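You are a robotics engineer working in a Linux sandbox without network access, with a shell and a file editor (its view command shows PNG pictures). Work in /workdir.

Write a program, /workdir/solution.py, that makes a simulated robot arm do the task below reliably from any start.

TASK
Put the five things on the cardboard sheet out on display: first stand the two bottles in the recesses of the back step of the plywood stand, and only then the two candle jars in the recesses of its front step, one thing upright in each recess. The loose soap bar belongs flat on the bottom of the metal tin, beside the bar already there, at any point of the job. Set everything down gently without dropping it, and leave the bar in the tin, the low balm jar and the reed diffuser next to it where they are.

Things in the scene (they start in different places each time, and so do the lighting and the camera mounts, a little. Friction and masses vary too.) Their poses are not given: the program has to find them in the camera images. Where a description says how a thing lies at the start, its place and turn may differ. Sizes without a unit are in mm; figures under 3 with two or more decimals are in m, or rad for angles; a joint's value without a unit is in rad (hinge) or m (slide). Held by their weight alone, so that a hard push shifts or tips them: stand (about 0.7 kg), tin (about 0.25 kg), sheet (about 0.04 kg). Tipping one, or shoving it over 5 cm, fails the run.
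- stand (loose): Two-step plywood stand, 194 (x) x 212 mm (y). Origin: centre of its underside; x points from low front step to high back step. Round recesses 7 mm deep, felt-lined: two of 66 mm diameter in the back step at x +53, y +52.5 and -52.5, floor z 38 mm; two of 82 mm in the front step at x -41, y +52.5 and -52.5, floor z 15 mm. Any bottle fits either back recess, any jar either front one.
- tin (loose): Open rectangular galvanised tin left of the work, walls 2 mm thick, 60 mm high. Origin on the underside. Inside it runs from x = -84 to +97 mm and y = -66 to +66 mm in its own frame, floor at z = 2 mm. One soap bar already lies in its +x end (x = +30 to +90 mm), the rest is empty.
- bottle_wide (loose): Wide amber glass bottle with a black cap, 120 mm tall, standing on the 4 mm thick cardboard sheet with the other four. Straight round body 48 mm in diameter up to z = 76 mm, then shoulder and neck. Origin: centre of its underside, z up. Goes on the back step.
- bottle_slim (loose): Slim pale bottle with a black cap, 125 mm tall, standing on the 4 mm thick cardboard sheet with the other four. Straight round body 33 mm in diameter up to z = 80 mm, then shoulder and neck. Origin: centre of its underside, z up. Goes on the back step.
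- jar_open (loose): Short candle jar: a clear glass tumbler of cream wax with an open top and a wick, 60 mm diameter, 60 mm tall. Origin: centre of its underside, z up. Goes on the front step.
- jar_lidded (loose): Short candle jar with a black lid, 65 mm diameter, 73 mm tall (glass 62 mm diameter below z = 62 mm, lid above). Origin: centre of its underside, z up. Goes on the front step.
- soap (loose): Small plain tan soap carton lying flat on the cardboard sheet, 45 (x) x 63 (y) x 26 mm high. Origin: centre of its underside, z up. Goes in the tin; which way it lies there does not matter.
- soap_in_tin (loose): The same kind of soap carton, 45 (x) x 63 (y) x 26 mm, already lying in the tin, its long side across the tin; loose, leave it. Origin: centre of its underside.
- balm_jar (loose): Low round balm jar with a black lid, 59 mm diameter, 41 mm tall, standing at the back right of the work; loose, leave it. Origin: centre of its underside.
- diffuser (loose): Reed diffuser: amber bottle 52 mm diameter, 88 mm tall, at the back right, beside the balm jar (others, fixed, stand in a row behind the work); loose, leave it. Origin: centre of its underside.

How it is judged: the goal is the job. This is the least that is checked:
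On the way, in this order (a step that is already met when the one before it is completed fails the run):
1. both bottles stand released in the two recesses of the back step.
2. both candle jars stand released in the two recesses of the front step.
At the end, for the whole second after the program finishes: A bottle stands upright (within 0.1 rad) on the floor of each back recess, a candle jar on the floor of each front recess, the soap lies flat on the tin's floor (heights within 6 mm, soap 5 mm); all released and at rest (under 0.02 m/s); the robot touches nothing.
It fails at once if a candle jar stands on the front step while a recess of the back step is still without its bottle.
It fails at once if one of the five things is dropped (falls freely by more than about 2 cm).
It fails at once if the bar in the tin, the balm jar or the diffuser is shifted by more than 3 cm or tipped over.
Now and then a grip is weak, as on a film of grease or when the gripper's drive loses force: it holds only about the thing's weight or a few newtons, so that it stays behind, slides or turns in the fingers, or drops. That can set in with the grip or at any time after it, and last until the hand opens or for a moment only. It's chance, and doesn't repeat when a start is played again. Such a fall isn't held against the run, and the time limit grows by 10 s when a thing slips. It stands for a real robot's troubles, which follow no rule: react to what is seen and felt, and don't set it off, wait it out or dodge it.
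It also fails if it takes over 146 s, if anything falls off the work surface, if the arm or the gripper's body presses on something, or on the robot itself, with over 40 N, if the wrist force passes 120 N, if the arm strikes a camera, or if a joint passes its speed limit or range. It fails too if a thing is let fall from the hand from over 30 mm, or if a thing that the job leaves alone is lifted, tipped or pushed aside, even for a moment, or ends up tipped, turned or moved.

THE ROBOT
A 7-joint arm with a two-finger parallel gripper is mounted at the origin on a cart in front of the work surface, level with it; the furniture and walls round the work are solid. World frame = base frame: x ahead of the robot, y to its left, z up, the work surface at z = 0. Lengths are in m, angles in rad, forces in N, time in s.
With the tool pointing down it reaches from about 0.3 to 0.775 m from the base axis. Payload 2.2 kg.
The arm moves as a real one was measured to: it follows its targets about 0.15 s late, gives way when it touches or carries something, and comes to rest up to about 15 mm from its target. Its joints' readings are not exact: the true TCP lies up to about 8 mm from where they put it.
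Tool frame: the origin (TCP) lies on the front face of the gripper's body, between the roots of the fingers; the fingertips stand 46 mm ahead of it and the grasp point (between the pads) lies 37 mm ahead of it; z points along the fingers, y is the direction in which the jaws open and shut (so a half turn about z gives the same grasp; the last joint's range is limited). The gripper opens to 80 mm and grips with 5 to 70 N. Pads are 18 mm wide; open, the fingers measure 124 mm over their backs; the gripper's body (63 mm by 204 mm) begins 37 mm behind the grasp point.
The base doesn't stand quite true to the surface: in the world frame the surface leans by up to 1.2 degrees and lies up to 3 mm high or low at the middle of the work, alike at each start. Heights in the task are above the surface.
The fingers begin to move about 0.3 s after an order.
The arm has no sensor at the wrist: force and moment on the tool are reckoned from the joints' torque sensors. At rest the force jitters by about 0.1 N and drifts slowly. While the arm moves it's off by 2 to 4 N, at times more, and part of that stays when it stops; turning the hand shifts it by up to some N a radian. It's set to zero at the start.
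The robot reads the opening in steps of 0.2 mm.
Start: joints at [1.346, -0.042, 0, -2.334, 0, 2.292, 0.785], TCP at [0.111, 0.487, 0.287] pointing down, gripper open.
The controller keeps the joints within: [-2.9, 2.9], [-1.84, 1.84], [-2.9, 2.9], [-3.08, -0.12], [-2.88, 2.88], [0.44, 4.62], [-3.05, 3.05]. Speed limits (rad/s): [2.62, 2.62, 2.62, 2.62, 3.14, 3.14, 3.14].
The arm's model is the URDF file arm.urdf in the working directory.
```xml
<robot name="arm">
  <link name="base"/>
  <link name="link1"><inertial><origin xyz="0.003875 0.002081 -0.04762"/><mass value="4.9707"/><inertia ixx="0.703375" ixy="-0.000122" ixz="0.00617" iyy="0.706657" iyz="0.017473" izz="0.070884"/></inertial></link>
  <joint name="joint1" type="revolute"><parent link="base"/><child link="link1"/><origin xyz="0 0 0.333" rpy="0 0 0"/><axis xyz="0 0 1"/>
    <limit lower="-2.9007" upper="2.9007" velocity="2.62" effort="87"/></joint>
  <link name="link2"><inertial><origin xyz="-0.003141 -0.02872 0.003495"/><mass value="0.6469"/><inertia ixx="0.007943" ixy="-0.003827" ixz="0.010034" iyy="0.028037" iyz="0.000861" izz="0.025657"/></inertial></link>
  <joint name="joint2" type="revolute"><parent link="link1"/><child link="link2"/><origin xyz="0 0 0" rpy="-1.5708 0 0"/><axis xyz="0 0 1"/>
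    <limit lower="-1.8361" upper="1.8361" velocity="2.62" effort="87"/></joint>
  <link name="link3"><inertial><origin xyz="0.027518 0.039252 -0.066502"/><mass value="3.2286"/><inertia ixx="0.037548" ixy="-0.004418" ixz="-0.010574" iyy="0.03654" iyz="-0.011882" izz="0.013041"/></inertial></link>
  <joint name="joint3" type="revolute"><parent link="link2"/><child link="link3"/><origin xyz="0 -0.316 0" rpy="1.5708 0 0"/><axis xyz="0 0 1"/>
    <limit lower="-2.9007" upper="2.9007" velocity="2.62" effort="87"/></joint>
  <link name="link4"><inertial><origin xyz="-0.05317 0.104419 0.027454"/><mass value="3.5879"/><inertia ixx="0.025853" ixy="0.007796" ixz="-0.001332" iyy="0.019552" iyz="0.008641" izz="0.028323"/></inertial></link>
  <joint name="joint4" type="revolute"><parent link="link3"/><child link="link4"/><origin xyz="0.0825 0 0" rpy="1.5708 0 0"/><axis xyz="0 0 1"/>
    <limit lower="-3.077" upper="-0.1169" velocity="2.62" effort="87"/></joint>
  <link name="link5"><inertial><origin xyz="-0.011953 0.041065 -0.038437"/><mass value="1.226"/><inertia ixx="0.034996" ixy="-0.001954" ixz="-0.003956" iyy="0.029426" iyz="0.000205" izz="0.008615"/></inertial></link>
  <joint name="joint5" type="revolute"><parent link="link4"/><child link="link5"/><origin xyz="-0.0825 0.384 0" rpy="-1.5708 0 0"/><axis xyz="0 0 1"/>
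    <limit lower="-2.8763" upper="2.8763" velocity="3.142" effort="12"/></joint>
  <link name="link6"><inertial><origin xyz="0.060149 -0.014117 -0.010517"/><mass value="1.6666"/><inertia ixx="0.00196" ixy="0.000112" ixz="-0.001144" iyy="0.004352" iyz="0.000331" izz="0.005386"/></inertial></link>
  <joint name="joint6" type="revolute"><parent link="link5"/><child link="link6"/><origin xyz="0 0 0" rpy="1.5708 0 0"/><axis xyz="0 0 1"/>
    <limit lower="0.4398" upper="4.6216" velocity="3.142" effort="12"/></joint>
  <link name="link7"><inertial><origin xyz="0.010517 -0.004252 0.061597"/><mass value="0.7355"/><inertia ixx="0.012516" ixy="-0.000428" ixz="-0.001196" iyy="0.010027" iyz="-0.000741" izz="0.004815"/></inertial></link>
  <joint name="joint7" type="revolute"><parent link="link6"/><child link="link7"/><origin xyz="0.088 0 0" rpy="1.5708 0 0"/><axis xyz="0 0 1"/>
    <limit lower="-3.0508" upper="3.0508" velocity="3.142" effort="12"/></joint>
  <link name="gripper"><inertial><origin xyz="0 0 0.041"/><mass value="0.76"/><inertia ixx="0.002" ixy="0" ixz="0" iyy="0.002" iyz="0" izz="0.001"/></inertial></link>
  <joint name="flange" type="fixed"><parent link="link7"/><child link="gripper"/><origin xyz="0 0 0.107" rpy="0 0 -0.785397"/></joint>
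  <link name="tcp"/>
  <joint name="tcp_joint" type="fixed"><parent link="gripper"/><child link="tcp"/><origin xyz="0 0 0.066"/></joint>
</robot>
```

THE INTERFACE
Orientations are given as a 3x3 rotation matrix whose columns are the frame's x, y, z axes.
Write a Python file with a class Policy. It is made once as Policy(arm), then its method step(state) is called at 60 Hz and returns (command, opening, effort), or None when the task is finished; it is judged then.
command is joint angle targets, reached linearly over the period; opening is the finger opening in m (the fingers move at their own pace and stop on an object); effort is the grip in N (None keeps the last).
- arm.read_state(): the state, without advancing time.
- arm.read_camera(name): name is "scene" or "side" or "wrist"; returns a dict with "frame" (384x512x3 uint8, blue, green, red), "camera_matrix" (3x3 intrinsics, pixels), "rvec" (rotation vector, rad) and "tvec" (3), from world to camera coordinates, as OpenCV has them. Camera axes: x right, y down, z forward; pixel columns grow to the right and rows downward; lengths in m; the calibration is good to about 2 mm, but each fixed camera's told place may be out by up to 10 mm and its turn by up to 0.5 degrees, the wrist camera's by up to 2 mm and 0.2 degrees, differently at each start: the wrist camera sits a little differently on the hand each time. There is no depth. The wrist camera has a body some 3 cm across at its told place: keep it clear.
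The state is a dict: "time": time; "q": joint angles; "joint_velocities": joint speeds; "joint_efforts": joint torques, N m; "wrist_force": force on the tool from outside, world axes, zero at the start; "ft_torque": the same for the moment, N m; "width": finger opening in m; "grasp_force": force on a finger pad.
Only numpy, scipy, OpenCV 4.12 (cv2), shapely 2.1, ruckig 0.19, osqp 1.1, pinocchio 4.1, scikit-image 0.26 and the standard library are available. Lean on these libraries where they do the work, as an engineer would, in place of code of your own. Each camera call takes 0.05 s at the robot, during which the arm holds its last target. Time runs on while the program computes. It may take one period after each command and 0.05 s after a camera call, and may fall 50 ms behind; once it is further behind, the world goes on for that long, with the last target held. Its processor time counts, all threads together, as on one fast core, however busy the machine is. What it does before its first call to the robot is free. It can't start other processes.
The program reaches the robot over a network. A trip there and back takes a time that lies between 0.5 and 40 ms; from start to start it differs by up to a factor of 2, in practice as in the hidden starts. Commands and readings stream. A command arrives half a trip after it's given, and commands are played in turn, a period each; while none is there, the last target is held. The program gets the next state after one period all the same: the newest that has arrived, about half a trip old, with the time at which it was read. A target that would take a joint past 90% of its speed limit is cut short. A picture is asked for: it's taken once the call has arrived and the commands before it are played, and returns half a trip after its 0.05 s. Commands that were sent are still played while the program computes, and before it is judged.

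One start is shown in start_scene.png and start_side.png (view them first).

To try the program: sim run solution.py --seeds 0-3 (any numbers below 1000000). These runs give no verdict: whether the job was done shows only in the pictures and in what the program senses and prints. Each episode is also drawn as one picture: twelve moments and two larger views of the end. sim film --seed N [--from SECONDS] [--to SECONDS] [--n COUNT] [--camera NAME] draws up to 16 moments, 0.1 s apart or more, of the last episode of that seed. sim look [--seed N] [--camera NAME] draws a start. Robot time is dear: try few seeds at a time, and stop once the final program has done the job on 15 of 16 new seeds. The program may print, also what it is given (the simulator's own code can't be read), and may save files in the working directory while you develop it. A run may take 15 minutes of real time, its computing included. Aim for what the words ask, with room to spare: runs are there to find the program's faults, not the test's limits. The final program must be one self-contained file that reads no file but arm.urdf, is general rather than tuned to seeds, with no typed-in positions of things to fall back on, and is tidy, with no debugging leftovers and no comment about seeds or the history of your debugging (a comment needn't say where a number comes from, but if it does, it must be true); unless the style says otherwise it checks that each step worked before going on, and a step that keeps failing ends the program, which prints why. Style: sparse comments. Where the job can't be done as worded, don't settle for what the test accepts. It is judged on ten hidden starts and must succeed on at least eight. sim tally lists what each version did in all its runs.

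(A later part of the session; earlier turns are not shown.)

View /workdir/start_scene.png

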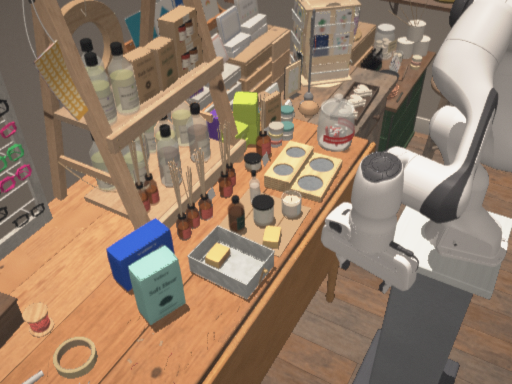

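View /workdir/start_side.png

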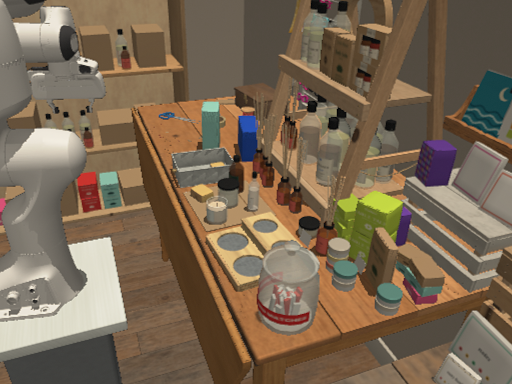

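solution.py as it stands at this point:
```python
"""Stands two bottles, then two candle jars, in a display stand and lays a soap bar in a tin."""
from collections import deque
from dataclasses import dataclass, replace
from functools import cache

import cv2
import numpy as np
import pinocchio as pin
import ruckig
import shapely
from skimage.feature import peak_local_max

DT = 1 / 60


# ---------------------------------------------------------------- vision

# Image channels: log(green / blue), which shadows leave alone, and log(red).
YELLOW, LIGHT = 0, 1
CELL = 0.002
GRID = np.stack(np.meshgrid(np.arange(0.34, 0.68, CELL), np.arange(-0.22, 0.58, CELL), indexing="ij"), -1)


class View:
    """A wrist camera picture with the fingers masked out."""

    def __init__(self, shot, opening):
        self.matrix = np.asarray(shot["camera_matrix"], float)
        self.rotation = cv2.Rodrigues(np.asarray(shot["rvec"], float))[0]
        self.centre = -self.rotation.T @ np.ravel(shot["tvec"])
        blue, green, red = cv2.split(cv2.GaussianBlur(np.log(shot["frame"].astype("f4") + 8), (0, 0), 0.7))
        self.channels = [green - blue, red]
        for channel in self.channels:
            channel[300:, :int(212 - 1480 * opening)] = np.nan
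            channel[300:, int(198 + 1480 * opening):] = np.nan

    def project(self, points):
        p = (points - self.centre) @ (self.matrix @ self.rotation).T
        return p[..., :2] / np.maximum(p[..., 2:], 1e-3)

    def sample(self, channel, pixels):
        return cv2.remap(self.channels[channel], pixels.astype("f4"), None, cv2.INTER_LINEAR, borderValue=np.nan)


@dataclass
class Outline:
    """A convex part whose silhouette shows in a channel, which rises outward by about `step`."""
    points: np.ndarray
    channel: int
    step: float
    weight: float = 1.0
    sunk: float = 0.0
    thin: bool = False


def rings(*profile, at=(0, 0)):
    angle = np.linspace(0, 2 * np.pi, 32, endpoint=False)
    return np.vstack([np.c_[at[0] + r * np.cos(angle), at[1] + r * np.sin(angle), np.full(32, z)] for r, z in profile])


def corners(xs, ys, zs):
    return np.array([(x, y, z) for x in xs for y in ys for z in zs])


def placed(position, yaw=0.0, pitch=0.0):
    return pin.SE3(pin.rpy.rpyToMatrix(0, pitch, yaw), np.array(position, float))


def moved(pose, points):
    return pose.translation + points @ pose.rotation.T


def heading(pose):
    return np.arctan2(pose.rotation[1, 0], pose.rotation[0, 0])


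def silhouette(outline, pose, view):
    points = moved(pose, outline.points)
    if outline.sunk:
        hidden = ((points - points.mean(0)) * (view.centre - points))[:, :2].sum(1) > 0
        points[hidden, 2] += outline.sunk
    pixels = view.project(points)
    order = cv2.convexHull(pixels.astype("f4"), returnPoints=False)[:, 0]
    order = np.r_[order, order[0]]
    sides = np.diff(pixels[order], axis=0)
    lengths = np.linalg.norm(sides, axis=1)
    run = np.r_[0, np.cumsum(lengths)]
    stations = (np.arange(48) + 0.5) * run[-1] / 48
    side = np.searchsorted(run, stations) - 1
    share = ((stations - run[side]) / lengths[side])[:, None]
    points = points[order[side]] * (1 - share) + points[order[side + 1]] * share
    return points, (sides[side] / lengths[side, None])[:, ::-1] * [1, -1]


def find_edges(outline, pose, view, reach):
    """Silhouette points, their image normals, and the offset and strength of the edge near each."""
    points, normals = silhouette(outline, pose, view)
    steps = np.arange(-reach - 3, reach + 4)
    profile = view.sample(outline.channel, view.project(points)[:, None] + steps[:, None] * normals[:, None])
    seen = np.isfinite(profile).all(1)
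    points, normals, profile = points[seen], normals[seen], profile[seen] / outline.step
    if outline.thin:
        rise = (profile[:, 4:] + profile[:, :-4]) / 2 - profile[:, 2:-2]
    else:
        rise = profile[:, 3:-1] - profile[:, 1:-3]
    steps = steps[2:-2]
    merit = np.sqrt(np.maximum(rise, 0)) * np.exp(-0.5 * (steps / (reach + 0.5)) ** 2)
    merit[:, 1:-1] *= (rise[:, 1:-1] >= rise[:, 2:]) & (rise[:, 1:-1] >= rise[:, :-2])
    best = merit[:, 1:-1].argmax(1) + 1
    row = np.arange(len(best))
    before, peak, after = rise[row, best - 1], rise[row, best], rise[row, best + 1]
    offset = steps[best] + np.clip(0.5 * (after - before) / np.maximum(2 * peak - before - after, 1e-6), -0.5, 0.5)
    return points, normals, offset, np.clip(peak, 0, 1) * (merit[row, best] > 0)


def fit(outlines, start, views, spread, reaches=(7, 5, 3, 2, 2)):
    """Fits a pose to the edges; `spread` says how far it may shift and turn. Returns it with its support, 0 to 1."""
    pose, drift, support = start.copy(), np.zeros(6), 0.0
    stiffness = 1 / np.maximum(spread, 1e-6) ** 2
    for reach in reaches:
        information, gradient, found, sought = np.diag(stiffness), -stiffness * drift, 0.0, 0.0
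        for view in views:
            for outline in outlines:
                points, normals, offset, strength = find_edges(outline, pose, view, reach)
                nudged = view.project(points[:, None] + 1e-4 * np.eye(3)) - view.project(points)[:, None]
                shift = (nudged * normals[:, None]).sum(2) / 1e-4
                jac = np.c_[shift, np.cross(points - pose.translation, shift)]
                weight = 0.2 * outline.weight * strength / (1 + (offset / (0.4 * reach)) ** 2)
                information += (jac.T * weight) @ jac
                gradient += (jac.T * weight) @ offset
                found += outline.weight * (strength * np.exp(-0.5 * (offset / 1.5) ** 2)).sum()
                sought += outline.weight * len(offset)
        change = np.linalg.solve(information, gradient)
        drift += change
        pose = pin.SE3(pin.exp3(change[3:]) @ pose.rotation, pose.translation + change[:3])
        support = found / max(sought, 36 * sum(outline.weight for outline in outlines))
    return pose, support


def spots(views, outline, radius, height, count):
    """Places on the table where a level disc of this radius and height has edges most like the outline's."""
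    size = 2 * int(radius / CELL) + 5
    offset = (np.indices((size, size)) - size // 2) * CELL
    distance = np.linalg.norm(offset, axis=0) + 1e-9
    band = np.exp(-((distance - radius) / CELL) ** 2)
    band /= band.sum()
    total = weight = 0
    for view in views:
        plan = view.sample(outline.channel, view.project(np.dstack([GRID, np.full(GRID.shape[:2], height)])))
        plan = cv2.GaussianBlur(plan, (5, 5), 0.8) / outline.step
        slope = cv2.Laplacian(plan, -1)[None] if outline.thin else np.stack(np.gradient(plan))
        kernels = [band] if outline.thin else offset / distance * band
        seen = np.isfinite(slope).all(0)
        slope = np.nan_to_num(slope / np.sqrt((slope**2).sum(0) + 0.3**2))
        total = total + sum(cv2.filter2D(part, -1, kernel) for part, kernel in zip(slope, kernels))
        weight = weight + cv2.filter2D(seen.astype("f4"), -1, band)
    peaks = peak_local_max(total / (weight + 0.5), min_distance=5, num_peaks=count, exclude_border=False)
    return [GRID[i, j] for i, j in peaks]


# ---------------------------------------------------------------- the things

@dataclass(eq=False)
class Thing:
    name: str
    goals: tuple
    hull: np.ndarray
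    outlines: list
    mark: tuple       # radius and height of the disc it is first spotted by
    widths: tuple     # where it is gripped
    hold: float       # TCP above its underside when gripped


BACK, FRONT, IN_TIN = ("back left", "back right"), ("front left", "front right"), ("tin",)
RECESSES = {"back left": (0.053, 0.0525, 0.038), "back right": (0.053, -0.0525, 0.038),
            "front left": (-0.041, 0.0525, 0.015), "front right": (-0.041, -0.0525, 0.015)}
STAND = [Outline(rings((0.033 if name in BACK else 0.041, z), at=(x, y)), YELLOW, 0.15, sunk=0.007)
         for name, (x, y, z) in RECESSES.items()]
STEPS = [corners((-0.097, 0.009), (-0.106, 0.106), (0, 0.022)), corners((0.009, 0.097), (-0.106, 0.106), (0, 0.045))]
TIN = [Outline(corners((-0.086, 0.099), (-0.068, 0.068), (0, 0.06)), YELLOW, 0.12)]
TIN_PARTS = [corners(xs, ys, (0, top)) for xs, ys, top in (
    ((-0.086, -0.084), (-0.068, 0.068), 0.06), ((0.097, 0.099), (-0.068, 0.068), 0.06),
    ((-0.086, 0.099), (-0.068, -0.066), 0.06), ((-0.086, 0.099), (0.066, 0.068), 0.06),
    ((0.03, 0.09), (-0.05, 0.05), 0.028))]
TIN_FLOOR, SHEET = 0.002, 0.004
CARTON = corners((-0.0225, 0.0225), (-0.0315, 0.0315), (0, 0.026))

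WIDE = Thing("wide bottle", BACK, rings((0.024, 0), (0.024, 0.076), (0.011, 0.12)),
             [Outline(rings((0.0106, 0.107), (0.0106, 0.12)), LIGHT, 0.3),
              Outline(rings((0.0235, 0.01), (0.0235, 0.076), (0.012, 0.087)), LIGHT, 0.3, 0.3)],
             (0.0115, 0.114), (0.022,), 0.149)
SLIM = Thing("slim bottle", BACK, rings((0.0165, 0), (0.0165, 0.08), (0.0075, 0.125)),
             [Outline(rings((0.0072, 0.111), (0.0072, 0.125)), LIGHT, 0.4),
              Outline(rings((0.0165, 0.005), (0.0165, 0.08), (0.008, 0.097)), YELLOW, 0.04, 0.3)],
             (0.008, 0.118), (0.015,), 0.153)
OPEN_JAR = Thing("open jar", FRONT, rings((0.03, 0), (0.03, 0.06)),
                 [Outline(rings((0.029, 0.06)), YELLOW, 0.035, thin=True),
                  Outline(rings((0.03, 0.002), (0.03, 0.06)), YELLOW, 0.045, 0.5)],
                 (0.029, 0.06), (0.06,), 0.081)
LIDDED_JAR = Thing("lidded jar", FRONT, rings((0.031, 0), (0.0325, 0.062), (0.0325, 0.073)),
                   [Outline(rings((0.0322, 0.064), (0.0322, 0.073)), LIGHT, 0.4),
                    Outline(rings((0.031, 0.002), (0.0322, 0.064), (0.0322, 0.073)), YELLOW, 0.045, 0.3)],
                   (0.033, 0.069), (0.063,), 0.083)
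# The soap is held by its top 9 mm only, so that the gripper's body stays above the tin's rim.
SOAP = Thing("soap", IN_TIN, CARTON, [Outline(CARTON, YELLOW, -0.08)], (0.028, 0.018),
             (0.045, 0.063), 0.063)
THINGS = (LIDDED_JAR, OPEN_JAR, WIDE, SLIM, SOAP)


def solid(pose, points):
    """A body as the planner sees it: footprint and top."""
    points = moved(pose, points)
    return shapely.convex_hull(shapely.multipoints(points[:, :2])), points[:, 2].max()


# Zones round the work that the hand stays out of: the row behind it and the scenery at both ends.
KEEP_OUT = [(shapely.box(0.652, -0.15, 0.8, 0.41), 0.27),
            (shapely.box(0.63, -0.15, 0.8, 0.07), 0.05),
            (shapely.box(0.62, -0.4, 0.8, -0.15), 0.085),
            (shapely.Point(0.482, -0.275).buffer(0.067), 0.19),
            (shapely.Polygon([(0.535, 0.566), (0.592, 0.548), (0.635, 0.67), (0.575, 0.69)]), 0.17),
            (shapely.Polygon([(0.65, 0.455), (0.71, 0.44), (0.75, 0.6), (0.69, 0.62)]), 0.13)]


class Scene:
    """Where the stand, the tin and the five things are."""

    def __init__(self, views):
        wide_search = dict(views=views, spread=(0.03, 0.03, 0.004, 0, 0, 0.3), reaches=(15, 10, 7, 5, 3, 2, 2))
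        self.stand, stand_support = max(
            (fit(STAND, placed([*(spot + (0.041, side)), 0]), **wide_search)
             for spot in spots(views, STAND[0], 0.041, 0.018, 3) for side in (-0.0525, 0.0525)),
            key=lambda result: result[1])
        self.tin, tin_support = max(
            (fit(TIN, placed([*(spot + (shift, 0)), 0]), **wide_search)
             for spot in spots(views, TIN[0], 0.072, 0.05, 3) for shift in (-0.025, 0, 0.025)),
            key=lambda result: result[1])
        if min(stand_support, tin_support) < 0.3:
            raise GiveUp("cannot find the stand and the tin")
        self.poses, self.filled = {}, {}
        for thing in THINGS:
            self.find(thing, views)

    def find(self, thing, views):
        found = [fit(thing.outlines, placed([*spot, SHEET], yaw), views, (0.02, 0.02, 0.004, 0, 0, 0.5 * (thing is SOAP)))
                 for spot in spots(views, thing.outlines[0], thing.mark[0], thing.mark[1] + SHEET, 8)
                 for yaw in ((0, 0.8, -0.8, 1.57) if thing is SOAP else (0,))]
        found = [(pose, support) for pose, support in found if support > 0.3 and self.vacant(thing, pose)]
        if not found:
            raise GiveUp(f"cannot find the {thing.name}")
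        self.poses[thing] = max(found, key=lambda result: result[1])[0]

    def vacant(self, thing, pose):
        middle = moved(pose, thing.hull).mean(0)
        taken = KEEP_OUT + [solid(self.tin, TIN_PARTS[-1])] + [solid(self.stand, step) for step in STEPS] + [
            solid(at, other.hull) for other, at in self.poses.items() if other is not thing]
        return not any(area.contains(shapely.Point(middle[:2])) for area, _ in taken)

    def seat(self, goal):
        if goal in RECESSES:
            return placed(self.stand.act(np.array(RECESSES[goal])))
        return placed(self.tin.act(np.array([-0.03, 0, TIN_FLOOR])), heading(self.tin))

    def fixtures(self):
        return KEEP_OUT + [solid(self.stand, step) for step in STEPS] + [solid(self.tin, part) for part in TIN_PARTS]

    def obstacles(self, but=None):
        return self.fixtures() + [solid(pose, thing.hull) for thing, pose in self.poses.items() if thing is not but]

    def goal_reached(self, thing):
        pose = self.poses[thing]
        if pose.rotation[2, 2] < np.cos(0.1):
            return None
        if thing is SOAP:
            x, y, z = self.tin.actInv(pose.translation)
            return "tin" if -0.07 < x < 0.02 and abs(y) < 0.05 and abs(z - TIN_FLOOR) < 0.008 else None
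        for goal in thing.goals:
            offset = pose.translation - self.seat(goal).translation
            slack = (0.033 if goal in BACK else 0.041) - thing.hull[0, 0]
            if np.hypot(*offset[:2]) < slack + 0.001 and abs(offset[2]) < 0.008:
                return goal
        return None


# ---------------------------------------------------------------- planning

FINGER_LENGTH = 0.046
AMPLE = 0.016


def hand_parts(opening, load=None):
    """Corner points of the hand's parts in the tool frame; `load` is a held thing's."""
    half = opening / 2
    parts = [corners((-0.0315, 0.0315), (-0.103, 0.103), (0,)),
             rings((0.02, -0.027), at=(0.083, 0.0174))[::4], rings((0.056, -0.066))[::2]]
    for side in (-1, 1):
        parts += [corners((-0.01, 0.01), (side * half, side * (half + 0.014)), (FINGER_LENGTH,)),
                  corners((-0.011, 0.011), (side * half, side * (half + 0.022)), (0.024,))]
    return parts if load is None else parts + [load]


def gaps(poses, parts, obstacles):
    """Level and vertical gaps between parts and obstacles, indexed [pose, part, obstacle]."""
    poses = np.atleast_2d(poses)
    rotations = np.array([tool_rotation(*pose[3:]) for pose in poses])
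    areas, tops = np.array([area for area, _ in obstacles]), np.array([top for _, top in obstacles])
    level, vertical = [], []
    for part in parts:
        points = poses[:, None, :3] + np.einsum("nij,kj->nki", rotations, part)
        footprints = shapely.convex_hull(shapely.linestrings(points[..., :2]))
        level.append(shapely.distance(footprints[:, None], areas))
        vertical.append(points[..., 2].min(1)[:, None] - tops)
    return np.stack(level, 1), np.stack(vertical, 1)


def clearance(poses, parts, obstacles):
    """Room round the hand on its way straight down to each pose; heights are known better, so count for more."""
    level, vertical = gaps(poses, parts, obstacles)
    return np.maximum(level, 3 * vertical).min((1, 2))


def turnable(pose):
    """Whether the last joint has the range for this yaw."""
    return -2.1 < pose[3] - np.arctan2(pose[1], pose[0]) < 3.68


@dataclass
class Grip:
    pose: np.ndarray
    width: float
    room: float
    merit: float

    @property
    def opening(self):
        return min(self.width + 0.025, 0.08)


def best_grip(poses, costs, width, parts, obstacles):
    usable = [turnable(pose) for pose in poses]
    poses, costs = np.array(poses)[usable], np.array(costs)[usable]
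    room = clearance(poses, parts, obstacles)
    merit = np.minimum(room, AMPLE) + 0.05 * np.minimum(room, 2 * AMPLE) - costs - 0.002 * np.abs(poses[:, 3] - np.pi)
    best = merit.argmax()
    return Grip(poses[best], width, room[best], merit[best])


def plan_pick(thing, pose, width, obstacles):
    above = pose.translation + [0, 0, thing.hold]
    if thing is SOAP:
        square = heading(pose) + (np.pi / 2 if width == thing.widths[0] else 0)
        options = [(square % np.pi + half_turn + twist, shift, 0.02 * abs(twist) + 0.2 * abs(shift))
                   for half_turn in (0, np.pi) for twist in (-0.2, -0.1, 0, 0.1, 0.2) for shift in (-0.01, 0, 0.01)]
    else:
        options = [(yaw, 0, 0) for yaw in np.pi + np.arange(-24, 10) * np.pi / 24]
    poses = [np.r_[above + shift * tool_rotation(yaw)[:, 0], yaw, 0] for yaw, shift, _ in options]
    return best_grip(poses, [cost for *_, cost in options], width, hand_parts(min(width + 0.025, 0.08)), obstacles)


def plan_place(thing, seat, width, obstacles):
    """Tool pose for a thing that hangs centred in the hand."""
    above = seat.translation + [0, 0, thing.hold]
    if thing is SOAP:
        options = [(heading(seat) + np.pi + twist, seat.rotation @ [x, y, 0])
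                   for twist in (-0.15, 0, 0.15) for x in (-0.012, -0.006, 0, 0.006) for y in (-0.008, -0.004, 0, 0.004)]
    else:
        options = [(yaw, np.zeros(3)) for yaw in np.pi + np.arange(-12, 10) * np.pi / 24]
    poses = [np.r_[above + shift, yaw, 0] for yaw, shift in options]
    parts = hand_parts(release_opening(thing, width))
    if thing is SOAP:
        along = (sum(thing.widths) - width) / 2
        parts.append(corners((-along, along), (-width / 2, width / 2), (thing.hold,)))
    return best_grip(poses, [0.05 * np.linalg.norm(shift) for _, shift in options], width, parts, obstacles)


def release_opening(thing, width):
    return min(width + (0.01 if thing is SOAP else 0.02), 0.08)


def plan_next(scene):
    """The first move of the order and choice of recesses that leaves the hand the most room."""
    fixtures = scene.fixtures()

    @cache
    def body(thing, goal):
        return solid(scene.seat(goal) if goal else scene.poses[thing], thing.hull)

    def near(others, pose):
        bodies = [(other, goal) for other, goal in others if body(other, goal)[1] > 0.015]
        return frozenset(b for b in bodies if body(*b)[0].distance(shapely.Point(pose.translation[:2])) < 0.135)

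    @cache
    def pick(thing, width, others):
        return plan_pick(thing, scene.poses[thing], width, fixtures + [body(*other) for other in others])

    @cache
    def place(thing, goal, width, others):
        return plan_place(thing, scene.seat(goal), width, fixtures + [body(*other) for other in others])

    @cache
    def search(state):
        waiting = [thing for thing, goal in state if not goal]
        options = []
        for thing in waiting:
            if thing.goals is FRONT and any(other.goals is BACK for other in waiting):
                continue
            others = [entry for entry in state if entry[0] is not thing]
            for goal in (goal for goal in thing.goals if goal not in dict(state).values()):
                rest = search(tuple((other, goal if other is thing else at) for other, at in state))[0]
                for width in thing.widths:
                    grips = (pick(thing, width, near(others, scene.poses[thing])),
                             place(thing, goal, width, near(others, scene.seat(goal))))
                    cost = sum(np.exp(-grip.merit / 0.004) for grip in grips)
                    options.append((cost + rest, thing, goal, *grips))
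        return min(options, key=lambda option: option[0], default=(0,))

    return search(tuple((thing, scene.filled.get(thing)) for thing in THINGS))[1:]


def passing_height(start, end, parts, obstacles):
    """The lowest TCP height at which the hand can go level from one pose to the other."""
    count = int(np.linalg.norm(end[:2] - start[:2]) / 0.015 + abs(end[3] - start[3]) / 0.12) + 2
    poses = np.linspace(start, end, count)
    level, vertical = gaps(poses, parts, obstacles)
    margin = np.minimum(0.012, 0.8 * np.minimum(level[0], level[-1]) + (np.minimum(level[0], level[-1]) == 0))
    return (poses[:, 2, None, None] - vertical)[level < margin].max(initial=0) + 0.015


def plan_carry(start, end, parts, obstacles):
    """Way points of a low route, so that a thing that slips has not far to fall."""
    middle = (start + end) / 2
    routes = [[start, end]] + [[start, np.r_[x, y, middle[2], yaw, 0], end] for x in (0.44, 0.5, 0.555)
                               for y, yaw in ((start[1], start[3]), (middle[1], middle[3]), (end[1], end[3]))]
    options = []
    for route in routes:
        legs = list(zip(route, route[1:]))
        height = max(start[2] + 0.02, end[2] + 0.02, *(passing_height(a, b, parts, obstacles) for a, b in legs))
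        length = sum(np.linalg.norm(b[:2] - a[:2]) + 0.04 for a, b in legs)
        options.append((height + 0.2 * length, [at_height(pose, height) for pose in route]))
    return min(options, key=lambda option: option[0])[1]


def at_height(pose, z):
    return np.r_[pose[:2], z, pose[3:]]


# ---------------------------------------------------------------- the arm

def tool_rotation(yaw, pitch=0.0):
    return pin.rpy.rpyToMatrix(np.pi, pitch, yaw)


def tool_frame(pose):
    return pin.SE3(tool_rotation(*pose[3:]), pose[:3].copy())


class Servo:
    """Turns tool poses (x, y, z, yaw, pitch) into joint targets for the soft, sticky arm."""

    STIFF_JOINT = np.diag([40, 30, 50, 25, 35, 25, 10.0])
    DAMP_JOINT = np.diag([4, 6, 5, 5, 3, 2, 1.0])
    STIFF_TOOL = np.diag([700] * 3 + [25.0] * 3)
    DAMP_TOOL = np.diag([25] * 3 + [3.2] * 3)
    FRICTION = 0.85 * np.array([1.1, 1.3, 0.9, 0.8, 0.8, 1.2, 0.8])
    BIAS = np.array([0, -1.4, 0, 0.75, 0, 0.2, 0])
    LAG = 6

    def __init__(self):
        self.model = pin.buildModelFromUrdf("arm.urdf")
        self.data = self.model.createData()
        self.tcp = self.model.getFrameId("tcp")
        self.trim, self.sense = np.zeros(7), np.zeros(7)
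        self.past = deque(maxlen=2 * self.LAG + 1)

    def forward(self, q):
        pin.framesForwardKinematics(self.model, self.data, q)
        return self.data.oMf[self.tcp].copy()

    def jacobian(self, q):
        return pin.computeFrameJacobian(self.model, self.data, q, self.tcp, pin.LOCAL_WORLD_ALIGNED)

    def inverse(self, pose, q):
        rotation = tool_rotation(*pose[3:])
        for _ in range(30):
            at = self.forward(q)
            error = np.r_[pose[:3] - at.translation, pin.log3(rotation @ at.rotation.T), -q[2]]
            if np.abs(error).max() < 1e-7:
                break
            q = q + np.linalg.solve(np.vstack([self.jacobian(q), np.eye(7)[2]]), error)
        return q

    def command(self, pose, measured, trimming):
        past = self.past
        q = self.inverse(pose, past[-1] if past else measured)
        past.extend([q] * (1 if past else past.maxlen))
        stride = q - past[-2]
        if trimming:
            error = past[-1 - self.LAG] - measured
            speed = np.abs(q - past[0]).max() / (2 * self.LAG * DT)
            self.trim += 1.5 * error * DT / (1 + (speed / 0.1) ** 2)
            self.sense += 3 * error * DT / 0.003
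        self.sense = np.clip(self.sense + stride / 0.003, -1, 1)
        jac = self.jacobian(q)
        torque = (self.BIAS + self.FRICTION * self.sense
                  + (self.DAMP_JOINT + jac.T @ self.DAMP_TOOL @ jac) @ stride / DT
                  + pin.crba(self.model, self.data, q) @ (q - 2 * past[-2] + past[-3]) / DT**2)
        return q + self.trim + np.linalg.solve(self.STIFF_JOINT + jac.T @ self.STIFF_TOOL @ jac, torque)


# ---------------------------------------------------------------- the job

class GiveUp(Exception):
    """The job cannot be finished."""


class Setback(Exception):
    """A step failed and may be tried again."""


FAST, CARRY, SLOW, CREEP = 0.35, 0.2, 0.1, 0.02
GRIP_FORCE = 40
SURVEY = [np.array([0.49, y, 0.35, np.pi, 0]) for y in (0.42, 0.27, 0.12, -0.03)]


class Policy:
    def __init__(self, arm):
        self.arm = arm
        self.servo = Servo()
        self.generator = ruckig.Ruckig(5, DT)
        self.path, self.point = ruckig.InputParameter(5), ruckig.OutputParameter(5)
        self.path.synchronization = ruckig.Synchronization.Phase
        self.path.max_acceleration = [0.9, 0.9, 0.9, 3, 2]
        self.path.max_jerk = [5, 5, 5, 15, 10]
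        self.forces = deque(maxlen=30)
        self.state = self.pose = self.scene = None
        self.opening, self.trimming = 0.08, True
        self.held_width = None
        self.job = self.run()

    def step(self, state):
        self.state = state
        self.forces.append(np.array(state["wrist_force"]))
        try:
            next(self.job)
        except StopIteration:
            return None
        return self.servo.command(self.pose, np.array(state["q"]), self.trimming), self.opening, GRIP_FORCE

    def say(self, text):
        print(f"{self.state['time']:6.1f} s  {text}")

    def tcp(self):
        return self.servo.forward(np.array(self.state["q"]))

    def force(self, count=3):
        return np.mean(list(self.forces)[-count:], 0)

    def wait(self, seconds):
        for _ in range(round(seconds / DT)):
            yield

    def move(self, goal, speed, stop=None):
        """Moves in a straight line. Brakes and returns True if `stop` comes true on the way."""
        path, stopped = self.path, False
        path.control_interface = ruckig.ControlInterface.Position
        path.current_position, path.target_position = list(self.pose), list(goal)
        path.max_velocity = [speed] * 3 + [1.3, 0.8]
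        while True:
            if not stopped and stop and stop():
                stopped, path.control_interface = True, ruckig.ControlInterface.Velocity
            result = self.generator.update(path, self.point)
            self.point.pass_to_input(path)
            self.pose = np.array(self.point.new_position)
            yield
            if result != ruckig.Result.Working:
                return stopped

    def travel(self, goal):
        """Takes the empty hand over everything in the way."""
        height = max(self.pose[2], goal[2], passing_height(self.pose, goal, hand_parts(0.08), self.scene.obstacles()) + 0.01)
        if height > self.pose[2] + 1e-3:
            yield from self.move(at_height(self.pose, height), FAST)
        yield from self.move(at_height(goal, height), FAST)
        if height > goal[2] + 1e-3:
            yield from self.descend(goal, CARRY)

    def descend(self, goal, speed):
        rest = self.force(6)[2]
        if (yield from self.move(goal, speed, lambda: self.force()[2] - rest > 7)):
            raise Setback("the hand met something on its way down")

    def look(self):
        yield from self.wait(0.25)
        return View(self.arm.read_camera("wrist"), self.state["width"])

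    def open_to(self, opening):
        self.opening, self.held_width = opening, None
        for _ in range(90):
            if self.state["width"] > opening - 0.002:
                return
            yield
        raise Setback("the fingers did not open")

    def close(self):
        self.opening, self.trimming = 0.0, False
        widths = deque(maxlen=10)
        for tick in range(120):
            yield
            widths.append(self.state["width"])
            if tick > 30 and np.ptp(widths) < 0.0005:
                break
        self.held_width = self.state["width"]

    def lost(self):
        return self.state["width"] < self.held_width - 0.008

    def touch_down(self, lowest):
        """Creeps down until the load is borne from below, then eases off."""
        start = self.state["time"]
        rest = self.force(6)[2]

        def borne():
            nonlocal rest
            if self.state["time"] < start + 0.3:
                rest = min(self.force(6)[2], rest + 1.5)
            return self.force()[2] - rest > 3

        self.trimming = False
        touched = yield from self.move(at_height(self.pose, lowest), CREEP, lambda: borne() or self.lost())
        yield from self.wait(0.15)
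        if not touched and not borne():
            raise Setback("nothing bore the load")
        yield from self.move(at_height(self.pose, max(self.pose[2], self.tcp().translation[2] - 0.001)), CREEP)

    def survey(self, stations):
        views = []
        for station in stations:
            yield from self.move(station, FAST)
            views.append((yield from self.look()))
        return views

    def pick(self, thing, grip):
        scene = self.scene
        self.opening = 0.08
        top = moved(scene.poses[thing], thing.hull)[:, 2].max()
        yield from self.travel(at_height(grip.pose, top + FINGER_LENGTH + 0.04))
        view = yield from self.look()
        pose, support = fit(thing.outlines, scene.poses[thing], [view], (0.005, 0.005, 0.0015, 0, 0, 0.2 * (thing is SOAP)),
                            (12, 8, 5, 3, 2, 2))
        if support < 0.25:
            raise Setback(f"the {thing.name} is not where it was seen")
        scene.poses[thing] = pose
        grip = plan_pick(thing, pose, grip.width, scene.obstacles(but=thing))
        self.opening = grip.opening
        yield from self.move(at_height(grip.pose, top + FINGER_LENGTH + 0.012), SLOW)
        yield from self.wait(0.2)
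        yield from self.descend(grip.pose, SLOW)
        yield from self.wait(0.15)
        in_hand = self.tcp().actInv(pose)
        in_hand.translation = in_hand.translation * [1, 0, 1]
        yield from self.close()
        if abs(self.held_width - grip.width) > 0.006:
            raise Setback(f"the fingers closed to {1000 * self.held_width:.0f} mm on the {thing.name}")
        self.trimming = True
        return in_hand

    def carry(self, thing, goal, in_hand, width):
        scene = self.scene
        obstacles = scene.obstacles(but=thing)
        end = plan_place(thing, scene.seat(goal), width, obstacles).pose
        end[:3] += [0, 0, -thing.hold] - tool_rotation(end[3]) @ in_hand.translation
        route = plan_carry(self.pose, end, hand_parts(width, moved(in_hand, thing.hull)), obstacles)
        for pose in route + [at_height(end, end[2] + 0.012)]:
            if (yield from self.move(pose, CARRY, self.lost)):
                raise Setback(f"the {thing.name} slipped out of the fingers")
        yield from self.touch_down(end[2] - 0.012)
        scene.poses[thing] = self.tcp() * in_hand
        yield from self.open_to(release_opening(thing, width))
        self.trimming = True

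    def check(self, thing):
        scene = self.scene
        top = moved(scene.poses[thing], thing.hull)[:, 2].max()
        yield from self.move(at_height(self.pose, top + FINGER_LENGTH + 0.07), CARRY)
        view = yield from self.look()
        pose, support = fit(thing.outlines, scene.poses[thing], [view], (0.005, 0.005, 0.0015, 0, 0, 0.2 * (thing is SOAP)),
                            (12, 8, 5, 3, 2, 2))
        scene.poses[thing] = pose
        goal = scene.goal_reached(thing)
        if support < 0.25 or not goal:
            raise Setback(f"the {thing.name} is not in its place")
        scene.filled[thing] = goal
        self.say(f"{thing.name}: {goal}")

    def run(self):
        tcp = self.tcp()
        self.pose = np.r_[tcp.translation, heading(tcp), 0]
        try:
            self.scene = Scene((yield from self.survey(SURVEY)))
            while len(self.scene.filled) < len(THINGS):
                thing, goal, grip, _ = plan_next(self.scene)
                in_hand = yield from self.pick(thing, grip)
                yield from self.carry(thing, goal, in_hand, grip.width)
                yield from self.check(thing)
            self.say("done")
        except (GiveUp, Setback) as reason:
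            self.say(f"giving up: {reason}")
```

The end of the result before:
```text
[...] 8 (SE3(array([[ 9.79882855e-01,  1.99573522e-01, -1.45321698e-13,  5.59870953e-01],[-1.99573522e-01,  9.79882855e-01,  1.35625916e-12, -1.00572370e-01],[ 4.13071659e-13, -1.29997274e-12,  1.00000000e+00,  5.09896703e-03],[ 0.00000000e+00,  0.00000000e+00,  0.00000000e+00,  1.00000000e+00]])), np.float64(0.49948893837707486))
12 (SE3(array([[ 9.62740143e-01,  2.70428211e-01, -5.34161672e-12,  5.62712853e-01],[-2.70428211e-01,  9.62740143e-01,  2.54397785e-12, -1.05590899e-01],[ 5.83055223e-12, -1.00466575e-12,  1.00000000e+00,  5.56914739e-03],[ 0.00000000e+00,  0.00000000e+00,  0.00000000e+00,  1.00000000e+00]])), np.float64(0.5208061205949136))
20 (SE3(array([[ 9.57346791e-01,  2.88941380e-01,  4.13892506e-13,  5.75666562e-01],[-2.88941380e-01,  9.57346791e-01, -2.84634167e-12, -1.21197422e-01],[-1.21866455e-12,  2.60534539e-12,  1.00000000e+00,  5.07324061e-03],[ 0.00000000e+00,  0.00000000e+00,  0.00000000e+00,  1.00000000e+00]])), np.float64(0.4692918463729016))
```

```bash
cd /workdir; cat > dev/t5.py <<'E'
import sys; sys.path.insert(0,'.')
from solution import *
import pickle,glob
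from scipy.optimize import minimize
np.set_printoptions(linewidth=200,suppress=True,precision=1)
D=[]
for f in sorted(glob.glob('data/c2*'))+sorted(glob.glob('data/r_*')):
    sh,log=pickle.load(open(f,'rb')); V=[View(o,o['st']['width']) for o in sh]; sc=Scene(V[:4]); D.append((V[:8] if 'c2' in f else V[:4]+V[6:8],sc))
    g=np.median([cv2.cvtColor(o['frame'],cv2.COLOR_BGR2GRAY)/1. for o in sh[:4]],0) if 0 else np.max([o['frame'][...,2] for o in sh[:4]],0).astype(float)
    col=np.log(g[290:320,335:350]+5).mean(1); d=-np.diff(col); k=d.argmax(); row=290+k+.5+(d[k+1]-d[k-1])/(d[k-1:k+2].sum())
    col=np.log(g[312:330,310:340]+5).mean(0); d=-np.diff(col); k=d.argmax(); c=310+k+.5+(d[k+1]-d[k-1])/(d[k-1:k+2].sum())
    print(f,round(row,1),round(c,1),sc.stand.translation*1000,sc.tin.translation*1000)
mk=lambda x:[Outline(np.vstack([corners((x[0],x[1]),(-x[2],x[2]),(x[3],)),corners((x[4],x[5]),(-x[6],x[6]),(0,))])/1000,YELLOW,.12)]
def c(x): return -np.mean([fit(mk(x),sc.tin,V,(.02,.02,.01,0,0,.2),(5,3,2))[1] for V,sc in D])
x0=np.array([-86,99,68,60,-86,99,68.]); print(c(x0))
r=minimize(c,x0,method='Nelder-Mead',options=dict(initial_simplex=np.vstack([x0,x0+np.diag([-2,2,2,-2,2,-2,-2])]),maxfev=200)); print(r.x,r.fun,[fit(mk(r.x),sc.tin,V,(.02,.02,.01,0,0,.2),(5,3,2))[0].translation*1000 for V,sc in D])
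sv=Servo()
sh,log=pickle.load(open('data/r_15003_1736.pkl','rb'))
for th,ii in ((WIDE,(5,6)),(SLIM,(9,10)),(OPEN_JAR,(13,14)),(LIDDED_JAR,(17,18)),(SOAP,(21,22))):
  for i in ii:
    T=sv.forward(sh[i]['st']['q']); v=View(sh[i],sh[i]['st']['width'])
    p,s=fit(th.outlines,T*pin.SE3(tool_rotation(np.pi/2),np.array([0,0,th.hold])),[v],(.005,.005,.005,.1,.1,.1*(th is SOAP)),(15,10,7,5,3,2,2))
    h=T.actInv(p); print(th.name,h.translation*1000,h.rotation[:,2]*1000,round(s,2))
E
python3 dev/t5.py
```

```text
data/c2_1799214586.167.pkl 305.2 323.4 [501.7 -47.8   2.7] [537.4 450.9   1.1]
data/c2_1799214586.566.pkl 303.3 316.6 [496.2 221.   -2. ] [486.1 438.5   0.5]
data/c2_1799214587.962.pkl 303.1 323.5 [500.4 217.9  -0.4] [511.3 451.9   2.9]
data/c2_1799214588.331.pkl 304.4 320.5 [498.4 -60.2   3.7] [529.1 449.7   2. ]
data/c2_1799214618.755.pkl 304.7 323.5 [497.5 211.9  -0.6] [525.7 447.9   1.1]
data/r_15003_1736.pkl 305.6 324.4 [498.4 207.1  -0.2] [501.6 440.2   1.4]
data/r_15004_1737.pkl 304.4 318.4 [518.5 231.1  -0.2] [519.5 452.6   1.6]
-0.7035966763392503
[-88.8 101.9  69.4  62.5 -86.  100.3  67. ] -0.8183724716945354 [array([537.6, 451.6,  -3.6]), array([486.7, 439.5,  -5.7]), array([512.8, 452.7,  -3.1]), array([529.1, 450.4,  -2.6]), array([525.6, 448.9,  -4.1]), array([500.7, 441.1,  -4.5]), array([519.4, 453.6,  -4.4])]
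wide bottle [ -0.8  -3.9 146.7] [  11.3   50.5 -998.7] 0.37
wide bottle [ -0.6  -3.9 146.3] [  12.6   51.3 -998.6] 0.37
slim bottle [  1.4  -5.1 151.1] [  -0.3   55.6 -998.5] 0.36
slim bottle [  1.   -3.8 152. ] [  -1.7   40.7 -999.2] 0.23
open jar [ 0.8  0.2 78.3] [  14.3   13.8 -999.8] 0.28
open jar [ 0.2 -0.8 81.7] [  -9.3   11.7 -999.9] 0.17
lidded jar [-2.  -0.1 81.3] [  43.5   17.7 -998.9] 0.3
lidded jar [-0.1  0.7 83.5] [    2.      5.3 -1000. ] 0.26
soap [ 0.8  0.2 61.5] [   -6.3     1.5 -1000. ] 0.52
soap [ 0.9  0.5 61.5] [   -5.5    -2.9 -1000. ] 0.55
```

```bash
cd /workdir; python3 - <<'E'
s=open('solution.py').read()
def rep(a,b):
    global s
    assert s.count(a)==1,(a,s.count(a)); s=s.replace(a,b)
rep("TIN = [Outline(corners((-0.086, 0.099), (-0.068, 0.068), (0, 0.06)), YELLOW, 0.12)]",
"""TIN = [Outline(np.r_[corners((-0.086, 0.1), (-0.0675, 0.0675), (0,)),
                     corners((-0.0885, 0.1015), (-0.0695, 0.0695), (0.062,))], YELLOW, 0.12)]""")
rep("(0.022,), 0.149","(0.022,), 0.154"); rep("(0.015,), 0.153","(0.015,), 0.157")
rep('''        view = yield from self.look()
        pose, support = fit(thing.outlines, scene.poses[thing], [view], (0.005, 0.005, 0.0015, 0, 0, 0.2 * (thing is SOAP)),
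                            (12, 8, 5, 3, 2, 2))
        if support < 0.25:
''','''        view = yield from self.look()
        pose, support = fit(thing.outlines, scene.poses[thing], [view], (0.005, 0.005, 0.0015, 0, 0, 0.2 * (thing is SOAP)),
                            (12, 8, 5, 3, 2, 2))
        if support < 0.4:
''')
rep('''            while len(self.scene.filled) < len(THINGS):
                thing, goal, grip, _ = plan_next(self.scene)
                in_hand = yield from self.pick(thing, grip)
                yield from self.carry(thing, goal, in_hand, grip.width)
                yield from self.check(thing)
''','''            failures = 0
            while len(self.scene.filled) < len(THINGS):
                thing, goal, grip, _ = plan_next(self.scene)
                try:
                    in_hand = yield from self.pick(thing, grip)
                    yield from self.carry(thing, goal, in_hand, grip.width)
                    yield from self.check(thing)
                except Setback as reason:
                    self.say(reason)
                    failures += 1
                    if failures > 2:
                        raise
                    yield from self.open_to(0.08)
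                    self.trimming = True
                    yield from self.move(at_height(self.pose, 0.35), FAST)
                    self.scene.find(thing, (yield from self.survey(SURVEY[1:])))
''')
open('solution.py','w').write(s)
E
sim run dev/logged.py --seeds 2-7
```

```text
seed 2: stopped at 78.53 s: joint 7 passed its speed limit (78.53 s, 1.32 s of it while the program computed)
  peaks (forces smoothed over 0.04 s; joint_speed as a share of its limit): {'wrist_N': 25.07, 'joint_speed': 2.4}
  printed:
    data/r_15299_1912.pkl
         fit [509.5 258.5   1.1] [-1.4  0.6  0.1] 0.83
      12.5 s     closed 20.9 F 35.4 err [ 0.5 -1.2 -0.9] force [-0.3  1.9 -0.4]
      18.4 s     touched -0.6 err [1.5 0.  1.4] w 20.7
         fit [548.4 -65.6  39.6] [-0.9  1.8 -0.2] 0.84
      20.1 s  wide bottle: back right
         fit [566.1 330.7   1.8] [-3.   1.4 -0.2] 0.84
      25.3 s     closed 14.0 F 37.6 err [ 1.  -2.  -0.9] force [-0.9  0.8  1.3]
      26.4 s  the slim bottle slipped out of the fingers
         fit [566.4 331.5   0.6] [-4.   0.4  0. ] 0.86
      37.8 s     closed 14.7 F 37.2 err [-0.1 -0.1 -1. ] force [-0.3  2.5  1. ]
      42.9 s     touched -2.8 err [0.2 1.4 1. ] w 14.7
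         fit [555.7  40.3  37.4] [-1.1  1.8 -0.2] 0.82
      44.6 s  slim bottle: back left
         fit [452.9 185.3   3.6] [-0.6  0.   1.5] 0.71
      49.4 s     closed 58.2 F 40.0 err [ 0.   0.5 -1. ] force [-1.3  1.5  0.5]
      53.5 s     touched -0.9 err [0.2 1.8 1.1] w 58.2
         fit [462.5  48.2  16.7] [-0.6  0.4  0.4] 0.65
      55.3 s  open jar: front left
         fit [435.3 314.5   1.3] [-2.3  0.5  1.4] 0.9
      60.1 s     closed 60.3 F 39.9 err [ 0.2 -0.7 -0.7] force [-2.5  1.1  1.1]
      66.0 s     touched -0.3 err [-0.3  0.9  1.1] w 60.3
         fit [452.2 -57.9  17. ] [-0.5 -0.2  0. ] 0.89
      67.8 s  lidded jar: front right
         fit [575.3 195.2   3.2] [ 1.3 -0.8 -0. ] 0.07
      71.0 s  the soap is not where it was seen
seed 3: stopped at 22.51 s: the force at the wrist passed 120 N (22.51 s, 1.15 s of it while the program computed)
  peaks (forces smoothed over 0.04 s; joint_speed as a share of its limit): {'wrist_N': 182.2, 'joint_speed': 0.76}
  printed:
    data/r_15299_1913.pkl
         fit [ 430.9 -111.4    4.5] [0.8 0.9 1. ] 0.8
      12.3 s     closed 20.9 F 34.8 err [ 0.2  0.3 -0.8] force [-2.1 -0.  -2.3]
      18.2 s     touched -2.5 err [0.2 0.  1. ] w 20.9
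         fit [545.  266.8  35.4] [-0.2 -0.3  0.1] 0.84
      19.9 s  wide bottle: back left
seed 4: ran (68.33 s, 1.35 s of it while the program computed)
  peaks (forces smoothed over 0.04 s; joint_speed as a share of its limit): {'wrist_N': 9.23, 'joint_speed': 0.6}
  printed:
    data/r_15299_1915.pkl
         fit [450.1 187.9  -1.2] [-0.8  0.8  0.6] 0.78
      12.5 s     closed 15.5 F 37.6 err [-0.1  0.1 -0.9] force [ 7.2  0.7 -0.8]
      17.2 s     touched 1.4 err [-0.  2.  1.] w 13.7
         fit [543.3 -75.8  41.4] [-3.3  3.3 -0.1] 0.31
      18.9 s  slim bottle: back right
         fit [567.7 189.5   0.6] [-2.5  1.5  0.8] 0.81
      23.8 s     closed 22.5 F 35.6 err [-0.1 -0.3 -0.9] force [ 6.4 -0.4  0.1]
      28.3 s     touched -3.9 err [0.2 1.5 1. ] w 22.5
         fit [556.2  25.   36.6] [-0.6  0.   0.4] 0.71
      29.9 s  wide bottle: back left
         fit [566.9 312.3   3. ] [-2.7  0.8  1. ] 0.87
      35.5 s     closed 58.2 F 40.0 err [-0.  -1.1 -0.6] force [ 5.9 -0.7  0.5]
      41.3 s     touched 0.1 err [0.1 1.7 1.1] w 58.2
         fit [452.9 -71.1  17.3] [-0.3 -0.5  0.1] 0.83
      43.0 s  open jar: front right
         fit [441.5 318.4  -0. ] [-1.8  0.   1.7] 0.9
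      48.3 s     closed 60.3 F 40.0 err [-0.4  0.4 -0.6] force [ 6.3  3.1 -0.7]
      53.2 s     touched -2.4 err [ 0.1 -1.1  1.1] w 60.3
         fit [462.2  31.3  14.9] [-0.7  0.2  0.2] 0.88
      55.0 s  lidded jar: front left
         fit [504.6 250.4   0.6] [-3.1  0.2 -0.1] 0.87
      59.9 s     closed 44.8 F 39.9 err [-0.2 -0.1 -0.9] force [0.9 0.2 0.9]
      65.3 s     touched 0.6 err [ 0.1 -0.8  1.2] w 44.8
         fit [476.6 456.5  -3.3] [ 0.6  0.1 -0.8] 0.86
      66.9 s  soap: tin
      66.9 s  done
seed 5: ran (55.34 s, 1.18 s of it while the program computed)
  peaks (forces smoothed over 0.04 s; joint_speed as a share of its limit): {'wrist_N': 3.09, 'joint_speed': 0.6}
  printed:
    data/r_15299_1916.pkl
         fit [451.9 147.1  -0.3] [-0.9  0.5  0.7] 0.82
      11.9 s     closed 22.3 F 36.1 err [-0.1  0.2 -0.7] force [-0.9 -4.7 -0.9]
      16.8 s     touched -3.0 err [0.5 1.8 1. ] w 22.3
         fit [ 552.2 -107.4   38.2] [-0.1  0.9  0.2] 0.83
      18.5 s  wide bottle: back right
         fit [502.7 216.3   1. ] [-1.6  1.  -0.1] 0.82
      23.5 s     closed 14.5 F 37.1 err [ 0.  -0.6 -0.7] force [-1.3 -4.2  2.1]
      28.7 s     touched -2.6 err [-0.1  0.6  1. ] w 14.5
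         fit [563.5  -3.2  38.2] [ 0.   1.7 -0.2] 0.73
      30.3 s  slim bottle: back left
         fit [351.6   0.6   3.9] [-0.5 -0.2 -0. ] 0.24
      33.8 s  the soap is not where it was seen
         fit [352.5   1.8   3.6] [ 0.4 -0.  -0. ] 0.23
      43.9 s  the soap is not where it was seen
         fit [352.1  -0.3   3.7] [-0.1 -0.9  0. ] 0.25
      53.9 s  the soap is not where it was seen
      53.9 s  giving up: the soap is not where it was seen
seed 6: ran (78.96 s, 1.29 s of it while the program computed)
  peaks (forces smoothed over 0.04 s; joint_speed as a share of its limit): {'wrist_N': 5.55, 'joint_speed': 0.62}
  printed:
    data/r_15338_1951.pkl
         fit [555.6 127.7   4.1] [-1.7  1.7  0.4] 0.83
      12.0 s     closed 20.2 F 36.0 err [ 0.  -0.4 -0.7] force [-6.1 -3.5  0.3]
      16.9 s     touched -2.0 err [-0.2  1.1  1. ] w 20.2
         fit [ 546.8 -122.7   41.3] [-0.9  1.1 -0.1] 0.84
      18.5 s  wide bottle: back right
         fit [507.1 195.2   2.3] [-1.6  1.2  0.3] 0.83
      23.5 s     closed 14.0 F 37.1 err [-0.3  0.4 -0.7] force [-6.9 -2.8  1.4]
      28.5 s     touched -3.5 err [0.7 1.9 1.4] w 13.9
         fit [554.4 -14.4  39.9] [ 0.8  3.7 -0.1] 0.84
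      30.2 s  slim bottle: back left
         fit [571.6 258.1   6.5] [-2.6  1.2  1.1] 0.86
      35.4 s     closed 58.5 F 40.0 err [-0.4 -0.4 -0.5] force [-8. -3. -0.]
      40.6 s     touched -1.1 err [0.1 1.7 1.1] w 58.5
         fit [457.5 -14.3  19.6] [-0.7  0.4  0.2] 0.8
      42.3 s  open jar: front left
         fit [445.  266.5   3.5] [-1.5  0.7  1.9] 0.92
      47.1 s     closed 60.5 F 40.0 err [ 0.8 -1.2 -0.7] force [-6.5 -3.8 -0.2]
      53.1 s     touched -1.1 err [-0.2  0.8  1.1] w 60.5
         fit [ 454.  -120.6   19.7] [ 0.2 -0.1  0.3] 0.9
      54.9 s  lidded jar: front right
         fit [437.1 135.7   1.9] [-1.8  0.2 -0. ] 0.09
      57.7 s  the soap is not where it was seen
         fit [427.1 108.8   2.6] [-2.3 -3.8  1.1] 0.62
      70.4 s     closed 44.8 F 39.9 err [-0.1 -0.2 -0.9] force [-0.9  0.9  0.4]
      75.9 s     touched -0.6 err [-0.4 -0.4  1.2] w 44.8
         fit [482.7 432.4  -0.8] [ 1.6  0.7 -0.2] 0.89
      77.5 s  soap: tin
      77.5 s  done
seed 7: ran (80.19 s, 1.71 s of it while the program computed)
  peaks (forces smoothed over 0.04 s; joint_speed as a share of its limit): {'wrist_N': 4.51, 'joint_speed': 0.6}
  printed:
    data/r_15388_1966.pkl
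         fit [ 443.9 -115.6    4.1] [-0.1  0.7  0.9] 0.84
      12.4 s     closed 21.2 F 35.1 err [ 0.  -0.1 -0.6] force [-0.6  0.  -1. ]
      18.2 s     touched -3.4 err [-0.3  1.1  1. ] w 21.2
         fit [569.9 272.2  34.8] [ 0.   0.  -0.1] 0.83
      19.9 s  wide bottle: back left
         fit [ 561.  -114.7    4.3] [-1.5  2.8  0.5] 0.8
      25.1 s     closed 14.8 F 37.7 err [-0.1  0.6 -0.5] force [-3.7  0.1  0.8]
      30.5 s     touched -3.6 err [-0.2  0.4  1. ] w 14.8
         fit [562.4 164.3  34.7] [-1.1 -2.3  0.1] 0.82
      32.1 s  slim bottle: back right
         fit [501.  -54.5   8.3] [-1.   1.2  2. ] 0.89
      37.2 s     closed 58.4 F 39.9 err [ 0.3  0.5 -0.6] force [-4.7 -0.1  0.3]
      42.1 s     touched 1.3 err [ 0.1 -0.3  1.1] w 58.4
         fit [470.1 170.6  16.6] [ 0.  -1.1  0.1] 0.84
      43.8 s  open jar: front right
         fit [555.6  14.9   6.6] [-2.6  1.5  1.8] 0.9
      48.2 s     closed 60.1 F 39.9 err [-0.4  0.3 -0.3] force [-3.6  1.3  0.2]
      54.0 s     touched -1.3 err [ 0.4 -1.2  1.1] w 60.1
         fit [477.3 275.4  13.9] [ 0.6 -0.1  0. ] 0.89
      55.7 s  lidded jar: front left
         fit [435.8  12.7   5.1] [-4.7 -0.1  0.4] 0.27
      59.0 s  the soap is not where it was seen
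         fit [433.9  44.6   3.7] [-1.8  1.5  0.5] 0.67
      71.1 s     closed 44.8 F 40.0 err [-0.1  0.3 -0.6] force [-0.   1.1  0.4]
      77.2 s     touched 0.4 err [ 0.3 -1.   1.1] w 44.8
         fit [454.8 433.   -1.5] [-0.2 -0.3 -0.5] 0.89
      78.8 s  soap: tin
      78.8 s  done
seed 2 drawn, picture: /workdir/pics/film_17_2.png
seed 3 drawn, picture: /workdir/pics/film_17_3.png
seed 4 drawn, picture: /workdir/pics/film_17_4.png
seed 5 drawn, picture: /workdir/pics/film_17_5.png
seed 6 drawn, picture: /workdir/pics/film_17_6.png
seed 7 drawn, picture: /workdir/pics/film_17_7.png
6 run
```

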